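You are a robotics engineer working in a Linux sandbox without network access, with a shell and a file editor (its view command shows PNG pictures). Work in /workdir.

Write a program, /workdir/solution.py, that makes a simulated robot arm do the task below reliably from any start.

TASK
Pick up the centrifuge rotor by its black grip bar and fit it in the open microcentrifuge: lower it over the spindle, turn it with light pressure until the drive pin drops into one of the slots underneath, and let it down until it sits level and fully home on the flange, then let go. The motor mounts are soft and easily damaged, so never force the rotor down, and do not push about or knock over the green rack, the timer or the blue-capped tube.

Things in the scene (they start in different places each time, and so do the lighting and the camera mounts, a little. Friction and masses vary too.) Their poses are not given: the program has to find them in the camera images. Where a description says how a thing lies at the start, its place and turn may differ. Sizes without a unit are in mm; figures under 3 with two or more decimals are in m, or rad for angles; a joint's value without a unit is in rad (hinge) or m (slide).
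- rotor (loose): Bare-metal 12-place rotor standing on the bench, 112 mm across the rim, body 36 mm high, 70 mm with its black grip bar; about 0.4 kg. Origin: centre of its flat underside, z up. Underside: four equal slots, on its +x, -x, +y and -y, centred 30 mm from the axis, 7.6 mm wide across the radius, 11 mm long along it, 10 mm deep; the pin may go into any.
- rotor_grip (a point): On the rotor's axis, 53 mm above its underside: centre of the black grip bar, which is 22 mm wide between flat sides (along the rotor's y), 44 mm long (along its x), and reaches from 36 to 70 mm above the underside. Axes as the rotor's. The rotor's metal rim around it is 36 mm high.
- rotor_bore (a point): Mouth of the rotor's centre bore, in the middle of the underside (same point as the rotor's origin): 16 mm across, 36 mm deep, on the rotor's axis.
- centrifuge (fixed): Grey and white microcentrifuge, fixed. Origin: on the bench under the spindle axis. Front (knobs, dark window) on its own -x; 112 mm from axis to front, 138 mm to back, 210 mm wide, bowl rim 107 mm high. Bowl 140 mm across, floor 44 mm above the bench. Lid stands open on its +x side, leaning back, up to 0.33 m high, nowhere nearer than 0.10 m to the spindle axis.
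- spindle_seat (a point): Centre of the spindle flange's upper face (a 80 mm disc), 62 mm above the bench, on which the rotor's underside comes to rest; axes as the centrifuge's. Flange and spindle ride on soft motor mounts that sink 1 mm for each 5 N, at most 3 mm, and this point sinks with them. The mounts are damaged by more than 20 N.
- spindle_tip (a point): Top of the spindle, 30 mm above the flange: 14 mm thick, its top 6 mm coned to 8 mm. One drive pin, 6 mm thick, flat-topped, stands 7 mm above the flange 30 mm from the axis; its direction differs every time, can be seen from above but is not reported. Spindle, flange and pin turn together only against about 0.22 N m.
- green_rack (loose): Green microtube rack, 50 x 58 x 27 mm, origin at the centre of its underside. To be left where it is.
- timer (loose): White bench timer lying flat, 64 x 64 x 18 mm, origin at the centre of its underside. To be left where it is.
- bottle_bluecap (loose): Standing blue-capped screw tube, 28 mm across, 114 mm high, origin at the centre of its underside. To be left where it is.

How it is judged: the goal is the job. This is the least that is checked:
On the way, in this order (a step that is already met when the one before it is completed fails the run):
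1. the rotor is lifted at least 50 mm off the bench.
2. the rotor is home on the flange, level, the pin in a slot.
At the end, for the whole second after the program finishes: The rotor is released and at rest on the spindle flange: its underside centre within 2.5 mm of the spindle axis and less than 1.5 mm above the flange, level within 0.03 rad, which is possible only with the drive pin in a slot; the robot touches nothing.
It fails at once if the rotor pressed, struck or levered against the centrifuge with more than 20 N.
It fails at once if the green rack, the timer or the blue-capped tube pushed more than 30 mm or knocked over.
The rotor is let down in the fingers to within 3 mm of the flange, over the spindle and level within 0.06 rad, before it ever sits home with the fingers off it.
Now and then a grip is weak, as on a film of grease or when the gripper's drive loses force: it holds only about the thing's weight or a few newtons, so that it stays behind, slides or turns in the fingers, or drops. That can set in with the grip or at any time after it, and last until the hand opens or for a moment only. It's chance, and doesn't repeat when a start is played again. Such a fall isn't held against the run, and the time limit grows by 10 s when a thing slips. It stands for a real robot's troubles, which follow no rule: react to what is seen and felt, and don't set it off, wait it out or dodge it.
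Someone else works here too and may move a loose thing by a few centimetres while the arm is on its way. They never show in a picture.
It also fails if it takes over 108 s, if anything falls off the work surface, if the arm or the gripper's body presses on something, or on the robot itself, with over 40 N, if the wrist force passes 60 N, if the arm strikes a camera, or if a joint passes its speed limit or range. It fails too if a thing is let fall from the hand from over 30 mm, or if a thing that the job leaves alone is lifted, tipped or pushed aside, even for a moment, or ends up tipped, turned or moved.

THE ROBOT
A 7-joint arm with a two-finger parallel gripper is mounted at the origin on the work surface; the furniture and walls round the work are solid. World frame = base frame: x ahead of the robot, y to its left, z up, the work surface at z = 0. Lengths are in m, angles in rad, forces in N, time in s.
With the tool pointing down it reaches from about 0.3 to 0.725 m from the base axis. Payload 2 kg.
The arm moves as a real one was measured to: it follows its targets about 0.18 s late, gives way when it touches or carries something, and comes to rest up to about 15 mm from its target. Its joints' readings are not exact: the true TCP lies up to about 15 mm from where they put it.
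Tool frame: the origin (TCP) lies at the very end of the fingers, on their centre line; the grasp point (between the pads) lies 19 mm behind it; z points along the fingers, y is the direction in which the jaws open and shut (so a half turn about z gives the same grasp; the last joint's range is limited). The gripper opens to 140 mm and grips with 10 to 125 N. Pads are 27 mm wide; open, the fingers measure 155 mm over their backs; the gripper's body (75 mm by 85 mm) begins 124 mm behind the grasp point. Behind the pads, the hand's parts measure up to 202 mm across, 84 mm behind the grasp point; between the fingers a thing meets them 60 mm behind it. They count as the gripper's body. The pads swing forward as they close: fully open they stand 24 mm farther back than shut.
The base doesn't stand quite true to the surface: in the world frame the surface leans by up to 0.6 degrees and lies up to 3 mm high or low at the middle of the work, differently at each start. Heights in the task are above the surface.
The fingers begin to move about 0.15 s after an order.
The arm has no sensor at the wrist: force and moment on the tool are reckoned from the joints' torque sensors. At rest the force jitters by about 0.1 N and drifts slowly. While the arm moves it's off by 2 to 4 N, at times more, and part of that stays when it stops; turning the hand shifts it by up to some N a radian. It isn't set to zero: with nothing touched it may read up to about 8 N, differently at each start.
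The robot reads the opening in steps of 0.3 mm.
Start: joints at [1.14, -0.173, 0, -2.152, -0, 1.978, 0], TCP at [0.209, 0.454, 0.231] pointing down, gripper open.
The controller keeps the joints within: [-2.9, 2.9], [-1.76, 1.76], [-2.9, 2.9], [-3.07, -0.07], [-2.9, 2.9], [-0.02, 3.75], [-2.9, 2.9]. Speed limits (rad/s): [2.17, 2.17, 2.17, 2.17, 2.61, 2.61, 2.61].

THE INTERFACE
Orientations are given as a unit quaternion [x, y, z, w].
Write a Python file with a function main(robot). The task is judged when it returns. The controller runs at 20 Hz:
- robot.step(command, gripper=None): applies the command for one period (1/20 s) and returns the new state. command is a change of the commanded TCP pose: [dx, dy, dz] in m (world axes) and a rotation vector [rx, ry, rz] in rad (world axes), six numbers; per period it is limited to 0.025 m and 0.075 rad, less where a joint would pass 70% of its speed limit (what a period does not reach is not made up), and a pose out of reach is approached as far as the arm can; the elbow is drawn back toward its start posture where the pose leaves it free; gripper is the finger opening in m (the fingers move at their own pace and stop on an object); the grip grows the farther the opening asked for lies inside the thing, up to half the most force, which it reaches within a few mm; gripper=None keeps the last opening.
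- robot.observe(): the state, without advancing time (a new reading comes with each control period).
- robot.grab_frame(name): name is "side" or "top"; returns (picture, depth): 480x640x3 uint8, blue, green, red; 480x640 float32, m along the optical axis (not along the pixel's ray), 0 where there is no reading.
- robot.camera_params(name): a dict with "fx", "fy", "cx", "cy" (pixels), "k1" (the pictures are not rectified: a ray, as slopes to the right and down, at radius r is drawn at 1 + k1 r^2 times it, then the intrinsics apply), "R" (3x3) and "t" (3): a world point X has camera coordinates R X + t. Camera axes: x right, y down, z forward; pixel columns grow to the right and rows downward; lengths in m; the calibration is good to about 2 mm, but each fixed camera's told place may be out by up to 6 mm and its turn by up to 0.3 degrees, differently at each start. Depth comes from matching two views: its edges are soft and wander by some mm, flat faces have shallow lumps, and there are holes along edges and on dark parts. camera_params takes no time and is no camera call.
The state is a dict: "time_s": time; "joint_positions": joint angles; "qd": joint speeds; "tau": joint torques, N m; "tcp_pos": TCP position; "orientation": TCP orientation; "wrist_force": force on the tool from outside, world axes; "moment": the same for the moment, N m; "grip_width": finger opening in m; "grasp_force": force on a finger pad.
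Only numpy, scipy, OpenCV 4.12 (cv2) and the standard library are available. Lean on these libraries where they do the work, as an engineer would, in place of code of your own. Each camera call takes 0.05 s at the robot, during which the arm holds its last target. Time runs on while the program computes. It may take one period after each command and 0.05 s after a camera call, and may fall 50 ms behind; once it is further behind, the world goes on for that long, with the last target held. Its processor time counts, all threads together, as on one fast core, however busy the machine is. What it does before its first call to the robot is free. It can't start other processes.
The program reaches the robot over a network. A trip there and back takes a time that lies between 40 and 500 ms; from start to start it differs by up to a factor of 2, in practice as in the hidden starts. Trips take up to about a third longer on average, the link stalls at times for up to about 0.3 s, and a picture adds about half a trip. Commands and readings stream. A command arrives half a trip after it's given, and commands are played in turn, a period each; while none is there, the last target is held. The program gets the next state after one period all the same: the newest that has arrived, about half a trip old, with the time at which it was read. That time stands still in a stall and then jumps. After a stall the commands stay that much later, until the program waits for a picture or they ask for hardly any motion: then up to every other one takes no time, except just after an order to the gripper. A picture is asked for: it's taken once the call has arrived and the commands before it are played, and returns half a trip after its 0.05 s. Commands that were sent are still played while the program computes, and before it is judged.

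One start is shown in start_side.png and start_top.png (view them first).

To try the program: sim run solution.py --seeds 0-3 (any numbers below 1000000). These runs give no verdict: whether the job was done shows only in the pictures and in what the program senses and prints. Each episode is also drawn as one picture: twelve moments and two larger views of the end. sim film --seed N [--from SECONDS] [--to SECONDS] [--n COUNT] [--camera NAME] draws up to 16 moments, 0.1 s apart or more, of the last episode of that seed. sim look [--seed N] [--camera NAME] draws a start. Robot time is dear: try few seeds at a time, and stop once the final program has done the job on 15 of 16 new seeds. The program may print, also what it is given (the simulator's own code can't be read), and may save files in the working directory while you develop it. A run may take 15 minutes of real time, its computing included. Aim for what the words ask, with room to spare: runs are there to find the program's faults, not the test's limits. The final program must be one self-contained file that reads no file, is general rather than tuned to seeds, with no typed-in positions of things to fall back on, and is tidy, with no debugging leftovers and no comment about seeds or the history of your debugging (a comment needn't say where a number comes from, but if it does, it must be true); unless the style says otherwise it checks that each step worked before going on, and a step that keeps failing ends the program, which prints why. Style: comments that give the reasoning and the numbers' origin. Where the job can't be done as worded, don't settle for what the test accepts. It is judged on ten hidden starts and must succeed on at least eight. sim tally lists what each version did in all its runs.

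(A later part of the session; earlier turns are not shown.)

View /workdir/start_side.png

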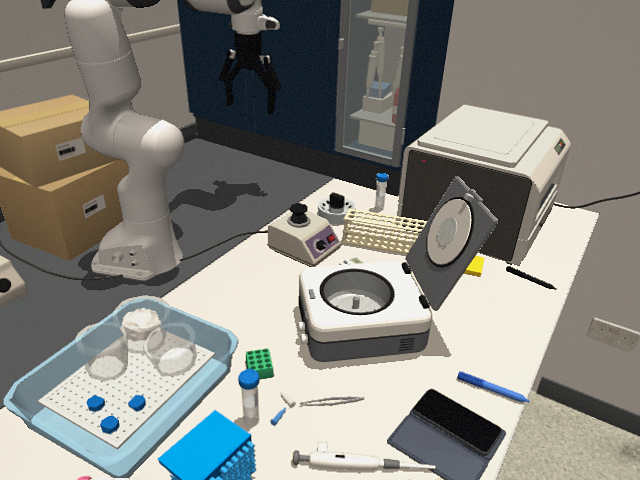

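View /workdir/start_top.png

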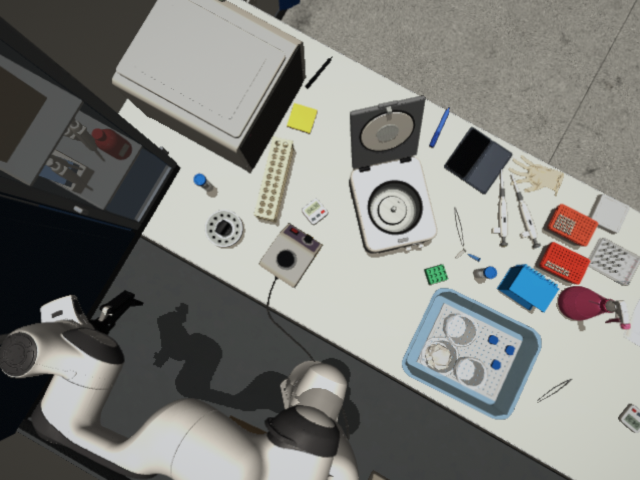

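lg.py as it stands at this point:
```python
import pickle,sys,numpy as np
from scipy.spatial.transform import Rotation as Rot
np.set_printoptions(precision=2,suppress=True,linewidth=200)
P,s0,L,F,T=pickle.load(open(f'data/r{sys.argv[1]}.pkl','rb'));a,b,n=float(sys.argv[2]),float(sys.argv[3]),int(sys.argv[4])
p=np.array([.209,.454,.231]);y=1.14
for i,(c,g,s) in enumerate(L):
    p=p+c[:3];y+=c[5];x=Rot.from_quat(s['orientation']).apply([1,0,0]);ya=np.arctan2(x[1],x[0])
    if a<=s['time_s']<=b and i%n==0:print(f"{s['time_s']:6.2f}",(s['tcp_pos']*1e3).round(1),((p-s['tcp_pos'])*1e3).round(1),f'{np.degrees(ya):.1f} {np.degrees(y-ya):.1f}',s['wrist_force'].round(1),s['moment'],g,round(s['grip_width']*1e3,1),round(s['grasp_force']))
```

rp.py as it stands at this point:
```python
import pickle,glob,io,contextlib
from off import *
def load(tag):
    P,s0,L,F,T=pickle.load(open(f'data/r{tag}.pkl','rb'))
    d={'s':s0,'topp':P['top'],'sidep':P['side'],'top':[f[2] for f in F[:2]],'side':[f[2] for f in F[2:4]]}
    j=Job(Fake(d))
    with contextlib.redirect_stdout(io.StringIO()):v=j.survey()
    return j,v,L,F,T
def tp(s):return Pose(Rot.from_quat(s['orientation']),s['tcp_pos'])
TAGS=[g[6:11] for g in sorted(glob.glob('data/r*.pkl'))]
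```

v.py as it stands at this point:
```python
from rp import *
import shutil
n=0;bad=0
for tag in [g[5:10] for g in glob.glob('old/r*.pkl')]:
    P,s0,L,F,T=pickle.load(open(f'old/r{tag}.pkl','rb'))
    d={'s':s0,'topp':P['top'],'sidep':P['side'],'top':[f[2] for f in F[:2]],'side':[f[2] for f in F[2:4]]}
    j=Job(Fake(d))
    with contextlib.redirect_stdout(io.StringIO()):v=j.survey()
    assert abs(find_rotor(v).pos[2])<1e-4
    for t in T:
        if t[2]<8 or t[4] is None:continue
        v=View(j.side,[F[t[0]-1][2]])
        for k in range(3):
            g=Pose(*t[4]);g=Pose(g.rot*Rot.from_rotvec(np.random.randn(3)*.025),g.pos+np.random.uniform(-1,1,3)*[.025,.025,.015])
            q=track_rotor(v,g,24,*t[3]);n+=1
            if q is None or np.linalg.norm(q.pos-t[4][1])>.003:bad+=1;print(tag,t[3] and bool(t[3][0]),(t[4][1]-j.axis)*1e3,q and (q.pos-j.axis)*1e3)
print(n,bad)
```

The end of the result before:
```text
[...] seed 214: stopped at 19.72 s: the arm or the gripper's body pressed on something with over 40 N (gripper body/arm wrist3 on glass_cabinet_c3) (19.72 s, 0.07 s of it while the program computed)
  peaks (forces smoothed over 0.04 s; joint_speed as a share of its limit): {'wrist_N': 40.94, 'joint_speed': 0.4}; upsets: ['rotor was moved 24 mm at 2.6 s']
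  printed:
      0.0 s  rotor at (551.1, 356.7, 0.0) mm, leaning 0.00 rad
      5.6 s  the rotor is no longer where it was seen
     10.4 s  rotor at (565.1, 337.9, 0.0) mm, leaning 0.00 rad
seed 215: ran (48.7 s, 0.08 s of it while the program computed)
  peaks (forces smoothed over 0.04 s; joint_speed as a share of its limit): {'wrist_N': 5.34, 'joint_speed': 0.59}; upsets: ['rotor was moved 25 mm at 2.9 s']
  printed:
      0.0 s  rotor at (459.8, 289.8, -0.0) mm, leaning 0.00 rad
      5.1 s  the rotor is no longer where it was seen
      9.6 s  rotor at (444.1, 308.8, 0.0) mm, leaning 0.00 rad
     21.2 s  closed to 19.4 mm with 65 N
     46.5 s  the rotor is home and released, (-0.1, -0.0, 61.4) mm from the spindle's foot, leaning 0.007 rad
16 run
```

```bash
cd /workdir; sed -n '/^seed 211: ran/,/^seed 212/p;/^seed 214: st/,/^seed 215/p;/^seed 200: r/,/^seed 201/p' final.log; ls pics | grep -E '_21[14]'; sim film --seed 214 --from 13 --to 19.7 --n 4 --camera top;  sim film --seed 211 --from 30 --to 40 --n 4 --camera side
```

```text
seed 200: ran (40.5 s)
  peaks (forces smoothed over 0.04 s; joint_speed as a share of its limit): {'wrist_N': 9.85, 'joint_speed': 0.62}
  printed:
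      0.0 s  spindle at (631.3, -180.4) mm, pin at 183 deg
      0.0 s  rotor at (539.9, 318.0, -0.0) mm, leaning 0.00 rad
      5.2 s  fingers (-11.9, -1.3, -2.2) mm from their reading
     12.2 s  closed to 19.7 mm with 64 N
     19.8 s  rotor (-11.4, 24.2, 143.1) mm from the spindle's foot, leaning 0.087 rad
     22.4 s  rotor (-2.0, -0.6, 120.9) mm from the spindle's foot, leaning 0.022 rad
     31.8 s  rotor (0.6, 3.4, 64.5) mm from the spindle's foot, leaning 0.022 rad
     32.5 s  rotor (-0.1, 0.0, 66.9) mm from the spindle's foot, leaning 0.023 rad
     34.1 s  the rotor sinks
     35.1 s  rotor (-0.6, 0.2, 60.5) mm from the spindle's foot, leaning 0.023 rad
     38.2 s  the rotor is home and released, (-0.2, 0.1, 61.0) mm from the spindle's foot, leaning 0.016 rad
seed 201: ran (38.08 s, 0.07 s of it while the program computed)
seed 211: ran (107.94 s, 0.08 s of it while the program computed)
  peaks (forces smoothed over 0.04 s; joint_speed as a share of its limit): {'wrist_N': 5.73, 'joint_speed': 0.4}; upsets: ['rotor was moved 22 mm at 3.3 s']
  printed:
      0.0 s  spindle at (551.8, -249.8) mm, pin at 202 deg
      0.0 s  rotor at (553.2, 277.7, -0.0) mm, leaning 0.00 rad
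      5.1 s  fingers (-10.6, 2.5, -4.9) mm from their reading
      5.1 s  the rotor is no longer where it was seen
      9.7 s  rotor at (573.8, 286.3, -0.0) mm, leaning 0.00 rad
     14.3 s  fingers (-9.9, 8.1, -6.8) mm from their reading
     21.1 s  closed to 19.1 mm with 65 N
     27.5 s  rotor (4.2, 2.8, 146.0) mm from the spindle's foot, leaning 0.023 rad
     29.8 s  rotor (2.8, 8.4, 117.5) mm from the spindle's foot, leaning 0.027 rad
     39.7 s  the side camera does not show the rotor in the fingers
     58.2 s  rotor at (576.6, 285.7, -0.0) mm, leaning 0.00 rad
     62.5 s  fingers (-10.8, 5.9, -4.5) mm from their reading
     69.4 s  closed to 19.4 mm with 65 N
     75.8 s  rotor (3.2, 5.0, 144.9) mm from the spindle's foot, leaning 0.001 rad
     78.1 s  rotor (6.3, 2.4, 120.5) mm from the spindle's foot, leaning 0.029 rad
     87.6 s  the side camera does not show the rotor in the fingers
    stopped: no time is left for another attempt
seed 212: ran (38.33 s, 0.09 s of it while the program computed)
seed 214: stopped at 19.72 s: the arm or the gripper's body pressed on something with over 40 N (gripper body/arm wrist3 on glass_cabinet_c3) (19.72 s, 0.07 s of it while the program computed)
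  peaks (forces smoothed over 0.04 s; joint_speed as a share of its limit): {'wrist_N': 40.94, 'joint_speed': 0.4}; upsets: ['rotor was moved 24 mm at 2.6 s']
  printed:
      0.0 s  spindle at (394.6, -225.2) mm, pin at 38 deg
      0.0 s  rotor at (551.1, 356.7, 0.0) mm, leaning 0.00 rad
      5.6 s  fingers (-14.1, -0.9, -5.4) mm from their reading
      5.6 s  the rotor is no longer where it was seen
     10.4 s  rotor at (565.1, 337.9, 0.0) mm, leaning 0.00 rad
     14.6 s  fingers (-13.5, 3.3, -6.6) mm from their reading
seed 215: ran (48.7 s, 0.08 s of it while the program computed)
film_54_211.png
film_54_214.png
picture: /workdir/pics/part_0_214.png
picture: /workdir/pics/part_1_211.png
```

View /workdir/pics/film_54_214.png

View /workdir/pics/part_1_211.png

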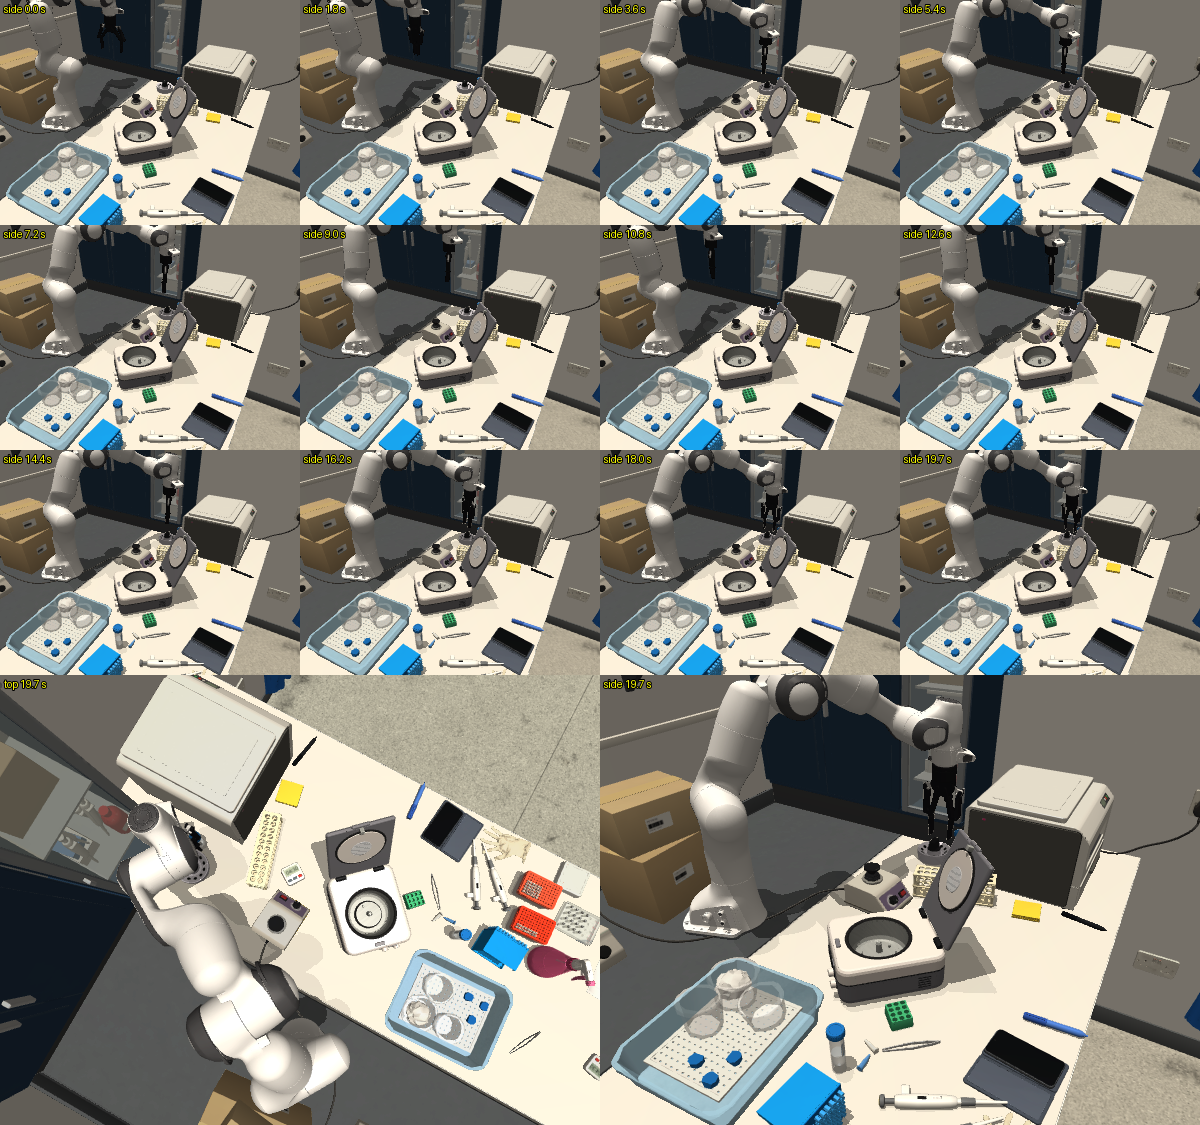

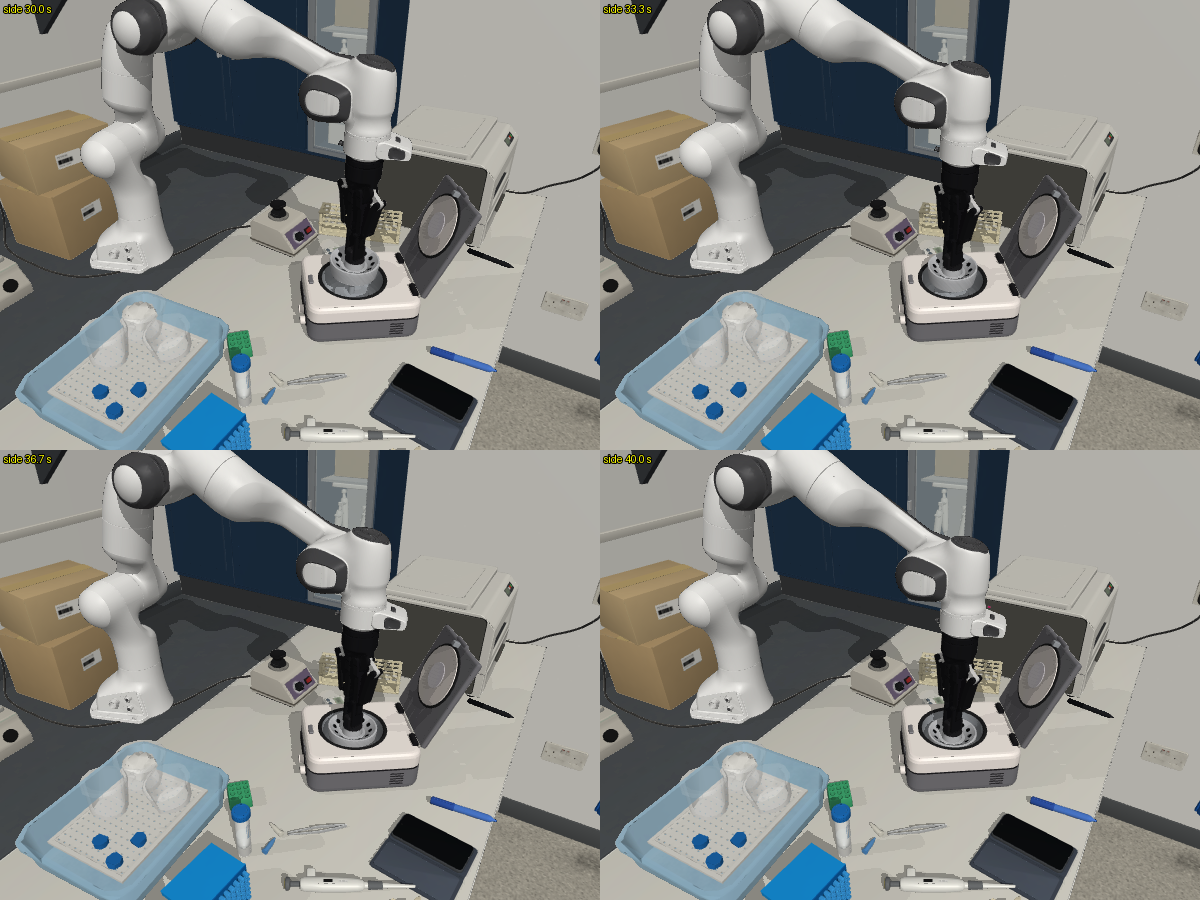

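```bash
cd /workdir; cat > stop.py <<'E'

_lw=Arm.lower
def _l(self,goal,speed,*a,**k):
    if speed==0.025 and abs(goal.pos[1]-.335)<.012 and goal.pos[0]>.57:
        self.settle();print(goal.pos,np.degrees(yaw_of(goal.rot)),self.state['joint_positions'],self.force)
        for n in('side','top'):self.robot.grab_frame(n)
        self.step();raise Failure('dev stop')
    return _lw(self,goal,speed,*a,**k)
Arm.lower=_l
def _so(self):
    if self.arm.holding:raise Failure('dev stop')
    return _s(self)
_s=Job.start_over;Job.start_over=_so
E
mv data/r*.pkl old/; cat solution.py tail.py stop.py > dev.py; sim run dev.py --seeds 211,214 | grep -v drawn
```

```text
seed 211: ran (41.11 s, 0.08 s of it while the program computed)
  peaks (forces smoothed over 0.04 s; joint_speed as a share of its limit): {'wrist_N': 5.42, 'joint_speed': 0.4}; upsets: ['rotor was moved 22 mm at 3.3 s']
  printed:
      0.0 s  spindle at (551.8, -249.8) mm, pin at 202 deg
      0.0 s  rotor at (553.2, 277.7, -0.0) mm, leaning 0.00 rad
      5.1 s  fingers (-10.6, 2.5, -4.9) mm from their reading
      5.1 s  the rotor is no longer where it was seen
      9.7 s  rotor at (573.8, 286.3, -0.0) mm, leaning 0.00 rad
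     14.3 s  fingers (-9.9, 8.1, -6.8) mm from their reading
     21.1 s  closed to 19.1 mm with 65 N
     27.5 s  rotor (4.2, 2.8, 146.0) mm from the spindle's foot, leaning 0.023 rad
     29.8 s  rotor (2.8, 8.4, 117.5) mm from the spindle's foot, leaning 0.027 rad
     39.7 s  the side camera does not show the rotor in the fingers
    stopped: dev stop
    tag 43991
seed 214: ran (21.02 s, 0.07 s of it while the program computed)
  peaks (forces smoothed over 0.04 s; joint_speed as a share of its limit): {'wrist_N': 32.22, 'joint_speed': 0.4}; upsets: ['rotor was moved 24 mm at 2.6 s']
  printed:
      0.0 s  spindle at (394.6, -225.2) mm, pin at 38 deg
      0.0 s  rotor at (551.1, 356.7, 0.0) mm, leaning 0.00 rad
      5.6 s  fingers (-14.1, -0.9, -5.4) mm from their reading
      5.6 s  the rotor is no longer where it was seen
     10.4 s  rotor at (565.1, 337.9, 0.0) mm, leaning 0.00 rad
     14.6 s  fingers (-13.5, 3.3, -6.6) mm from their reading
    [0.57859571 0.33459796 0.05062403] 61.00089240160553 [ 0.47645006  0.45192785  0.02272484 -1.6706556  -0.01272248  2.12030886
     -0.51058714] [  2.11647906 -31.60902701   2.93150422]
    stopped: dev stop
    tag 44914
2 run
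```

```bash
cd /workdir; python3 lg.py 44914 14.5 20 4; cat > v.py <<'E'
from rp import *
j,v,L,F,T=load('44914')
sv=View(j.side,[F[2][2],F[3][2]]);o=[]
def plot(P,c,lo,hi):
    im=np.zeros((600,600,3),'u1');P=P[(P[:,2]>lo)&(P[:,2]<hi)];P=P[np.argsort(P[:,2])]
    col=cv2.applyColorMap(((P[:,2]-lo)/(hi-lo)*255).astype('u1')[:,None],cv2.COLORMAP_TURBO)[:,0]
    for p,k in zip(P,col):cv2.circle(im,(int(300-(p[1]-c[1])*1500),int(300-(p[0]-c[0])*1500)),2,k.tolist(),-1)
    for r in(.05,.1):cv2.circle(im,(300,300),int(r*1500),(255,255,255))
    return im
c=[.565,.338]
o=[plot(v.cloud(1)[0],c,.1,.5),plot(sv.cloud(1)[0],c,.1,.5)]
s=L[-1][2];tool=tp(s);tool=Pose(tool.rot,tool.pos+[-.0135,.003,-.0066])
P=View(j.side,[F[-2][2]]).cloud(1)[0];o.append(plot(P,tool.pos,tool.pos[2]+.05,tool.pos[2]+.35))
# nose in the tool frame, from the hover picture
o2=[]
for i in (4,len(F)-2):
    s=L[min(F[i][1],len(L)-1)][2];tool=tp(s);tool=Pose(tool.rot,tool.pos+[-.0135,.003,-.0066])
    Q=tool.rot.inv().apply(View(j.side,[F[i][2]]).cloud(1)[0]-tool.pos);r=np.hypot(Q[:,0],Q[:,1]);an=np.degrees(np.arctan2(Q[:,1],Q[:,0]))
    for z in np.arange(.04,.36,.02):
        k=(-Q[:,2]>z)&(-Q[:,2]<z+.02)&(r<(.12 if i==4 else .075))
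        if k.sum()>5:t=r[k]>np.percentile(r[k],90);print(i,round(z,2),np.percentile(r[k],97).round(3),np.median(an[k][t]).round())
j,v,L,F,T=load('43991');t=T[-1]
v=View(j.side,[F[t[0]-1][2]]);g=Pose(*t[1]);c=np.round(j.side.project(g.pos+.03*UP)).astype(int)-37
a=cv2.resize(F[t[0]-1][2][0][c[1]:c[1]+75,c[0]:c[0]+75],(600,600),interpolation=0)
b=cv2.cvtColor(cv2.resize((v.spottiness[c[1]:c[1]+75,c[0]:c[0]+75]*255).astype('u1'),(600,600),interpolation=0),8)
e=cv2.cvtColor(cv2.resize((v.light[c[1]:c[1]+75,c[0]:c[0]+75]).astype('u1'),(600,600),interpolation=0),8)
for p in v.spots():cv2.circle(a,tuple(((p-c+.5)*8).astype(int)),4,(0,255,0),-1)
for p in j.side.project(place(g,visible_holes(j.side,g))):cv2.circle(a,tuple(((p-c+.5)*8).astype(int)),4,(0,0,255),-1)
cv2.imwrite('pics/h.png',np.vstack([np.hstack(o),np.hstack([a,b,e])]))
E
python3 v.py
```

View /workdir/pics/h.png

```text
 15.03 [573.5 333.6 139. ] [0.5 3.6 0.1] -7.5 1.1 [2.2 2.  0.1] [ 0.27 -0.17 -0.12] 0.06 0.0 0
 15.22 [573.4 333.6 139. ] [ 0.7  3.6 -0.6] -7.5 2.2 [2.2 1.8 0.2] [ 0.26 -0.17 -0.11] 0.06 0.0 0
 15.43 [573.  334.4 138.9] [ 1.5  3.  -4.3] -7.3 7.5 [2.  2.4 0.5] [ 0.32 -0.13 -0.14] 0.06 39.1 0
 15.62 [572.4 335.6 138.7] [  2.8   1.9 -11.5] -4.6 15.4 [0.9 1.2 0.3] [ 0.16 -0.02 -0.07] 0.06 60.1 0
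 15.82 [571.9 337.3 136.9] [  4.2   0.4 -18.2] 2.3 20.9 [1.  1.5 0.8] [ 0.18 -0.03 -0.08] 0.06 60.1 0
 16.02 [572.  338.8 128.8] [  5.1  -0.9 -18.8] 13.5 22.1 [-0.3  1.8 -0.3] [ 0.18  0.05 -0.06] 0.06 60.1 0
 16.23 [572.7 338.7 118.9] [  5.3  -0.7 -17.3] 25.6 22.2 [ 0.5  1.2 -0.3] [ 0.1  -0.04 -0.05] 0.06 60.1 0
 16.43 [573.1 338.7 110. ] [  5.6  -0.4 -15. ] 38.0 19.4 [-0.4  2.   0.2] [ 0.19  0.04 -0.09] 0.06 60.1 0
 16.62 [576.6 331.  103.8] [  2.5   7.3 -11.7] 48.1 13.4 [-2.5 -5.8  1.2] [-0.48  0.17 -0.5 ] 0.06 60.1 0
 16.82 [581.3 323.4 101. ] [-2.2 15.  -9.3] 54.7 7.4 [-0.8 -8.5  0.8] [-0.68 -0.09 -0.62] 0.06 60.1 0
 17.02 [583.6 320.9 100.1] [-4.5 17.5 -8.4] 57.3 4.8 [ 0.7 -9.4  1.5] [-0.78 -0.18 -0.71] None 60.1 0
 17.23 [584.2 320.4 100.1] [-5.1 18.  -8.3] 57.8 4.3 [ 0.6 -9.4  2.4] [-0.78 -0.13 -0.78] None 60.1 0
 17.43 [584.3 320.3 100. ] [-9.1 26.  -8.3] 57.9 4.7 [ 0.4 -9.9  2.1] [-0.83 -0.1  -0.81] None 60.1 0
 17.62 [584.3 320.5 100.1] [-10.3  30.1  -8.4] 57.9 5.1 [  0.7 -13.1   1.7] [-1.11 -0.13 -0.99] None 60.1 0
 17.82 [584.3 320.6 100.1] [-11.6  32.5  -8.4] 57.9 5.5 [ -0.1 -16.8   1.8] [-1.46 -0.03 -1.17] None 60.1 0
 18.02 [585.1 320.2  99.9] [-15.   38.8  -8.2] 58.0 5.9 [ -2.2 -20.5   3. ] [-1.69  0.02 -1.23] None 60.1 0
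 18.23 [586.2 319.5  99.7] [-18.2  44.   -8. ] 58.1 6.3 [ -1.9 -24.    3.6] [-1.94 -0.04 -1.47] None 60.1 0
 18.43 [587.2 319.1  99.5] [-22.   48.7  -7.8] 58.1 6.8 [ -2.1 -26.8   4.4] [-2.19  0.05 -1.68] None 60.1 0
 18.62 [588.1 319.   99.3] [-26.1  54.1  -7.6] 58.1 7.2 [  0.1 -28.3   3.8] [-2.3  -0.17 -1.85] None 60.1 0
 18.82 [588.7 318.8  99.2] [-28.2  56.8  -7.5] 58.1 7.4 [  1.3 -30.4   3.3] [-2.43 -0.28 -2.09] None 60.1 0
 19.02 [589.1 318.5  99.2] [-28.7  57.1  -7.5] 58.1 7.4 [  2.2 -31.8   2.9] [-2.53 -0.36 -2.21] None 60.1 0
4 0.04 0.117 -113.0
4 0.06 0.117 -113.0
4 0.08 0.117 -110.0
4 0.1 0.117 -111.0
4 0.12 0.117 -110.0
4 0.14 0.117 -112.0
4 0.16 0.117 -13.0
4 0.18 0.118 -64.0
4 0.2 0.118 -15.0
4 0.22 0.117 -17.0
4 0.24 0.115 -18.0
4 0.26 0.11 -14.0
4 0.28 0.111 -15.0
4 0.3 0.115 -14.0
4 0.32 0.119 130.0
4 0.34 0.118 119.0
14 0.04 0.072 31.0
14 0.06 0.069 -40.0
14 0.08 0.068 57.0
14 0.1 0.067 13.0
14 0.12 0.068 86.0
14 0.14 0.069 26.0
14 0.16 0.068 19.0
14 0.18 0.066 22.0
14 0.2 0.062 28.0
14 0.22 0.067 34.0
14 0.24 0.069 67.0
14 0.26 0.072 68.0
14 0.28 0.059 55.0
14 0.3 0.071 163.0
14 0.32 0.075 158.0
14 0.34 0.074 155.0
```

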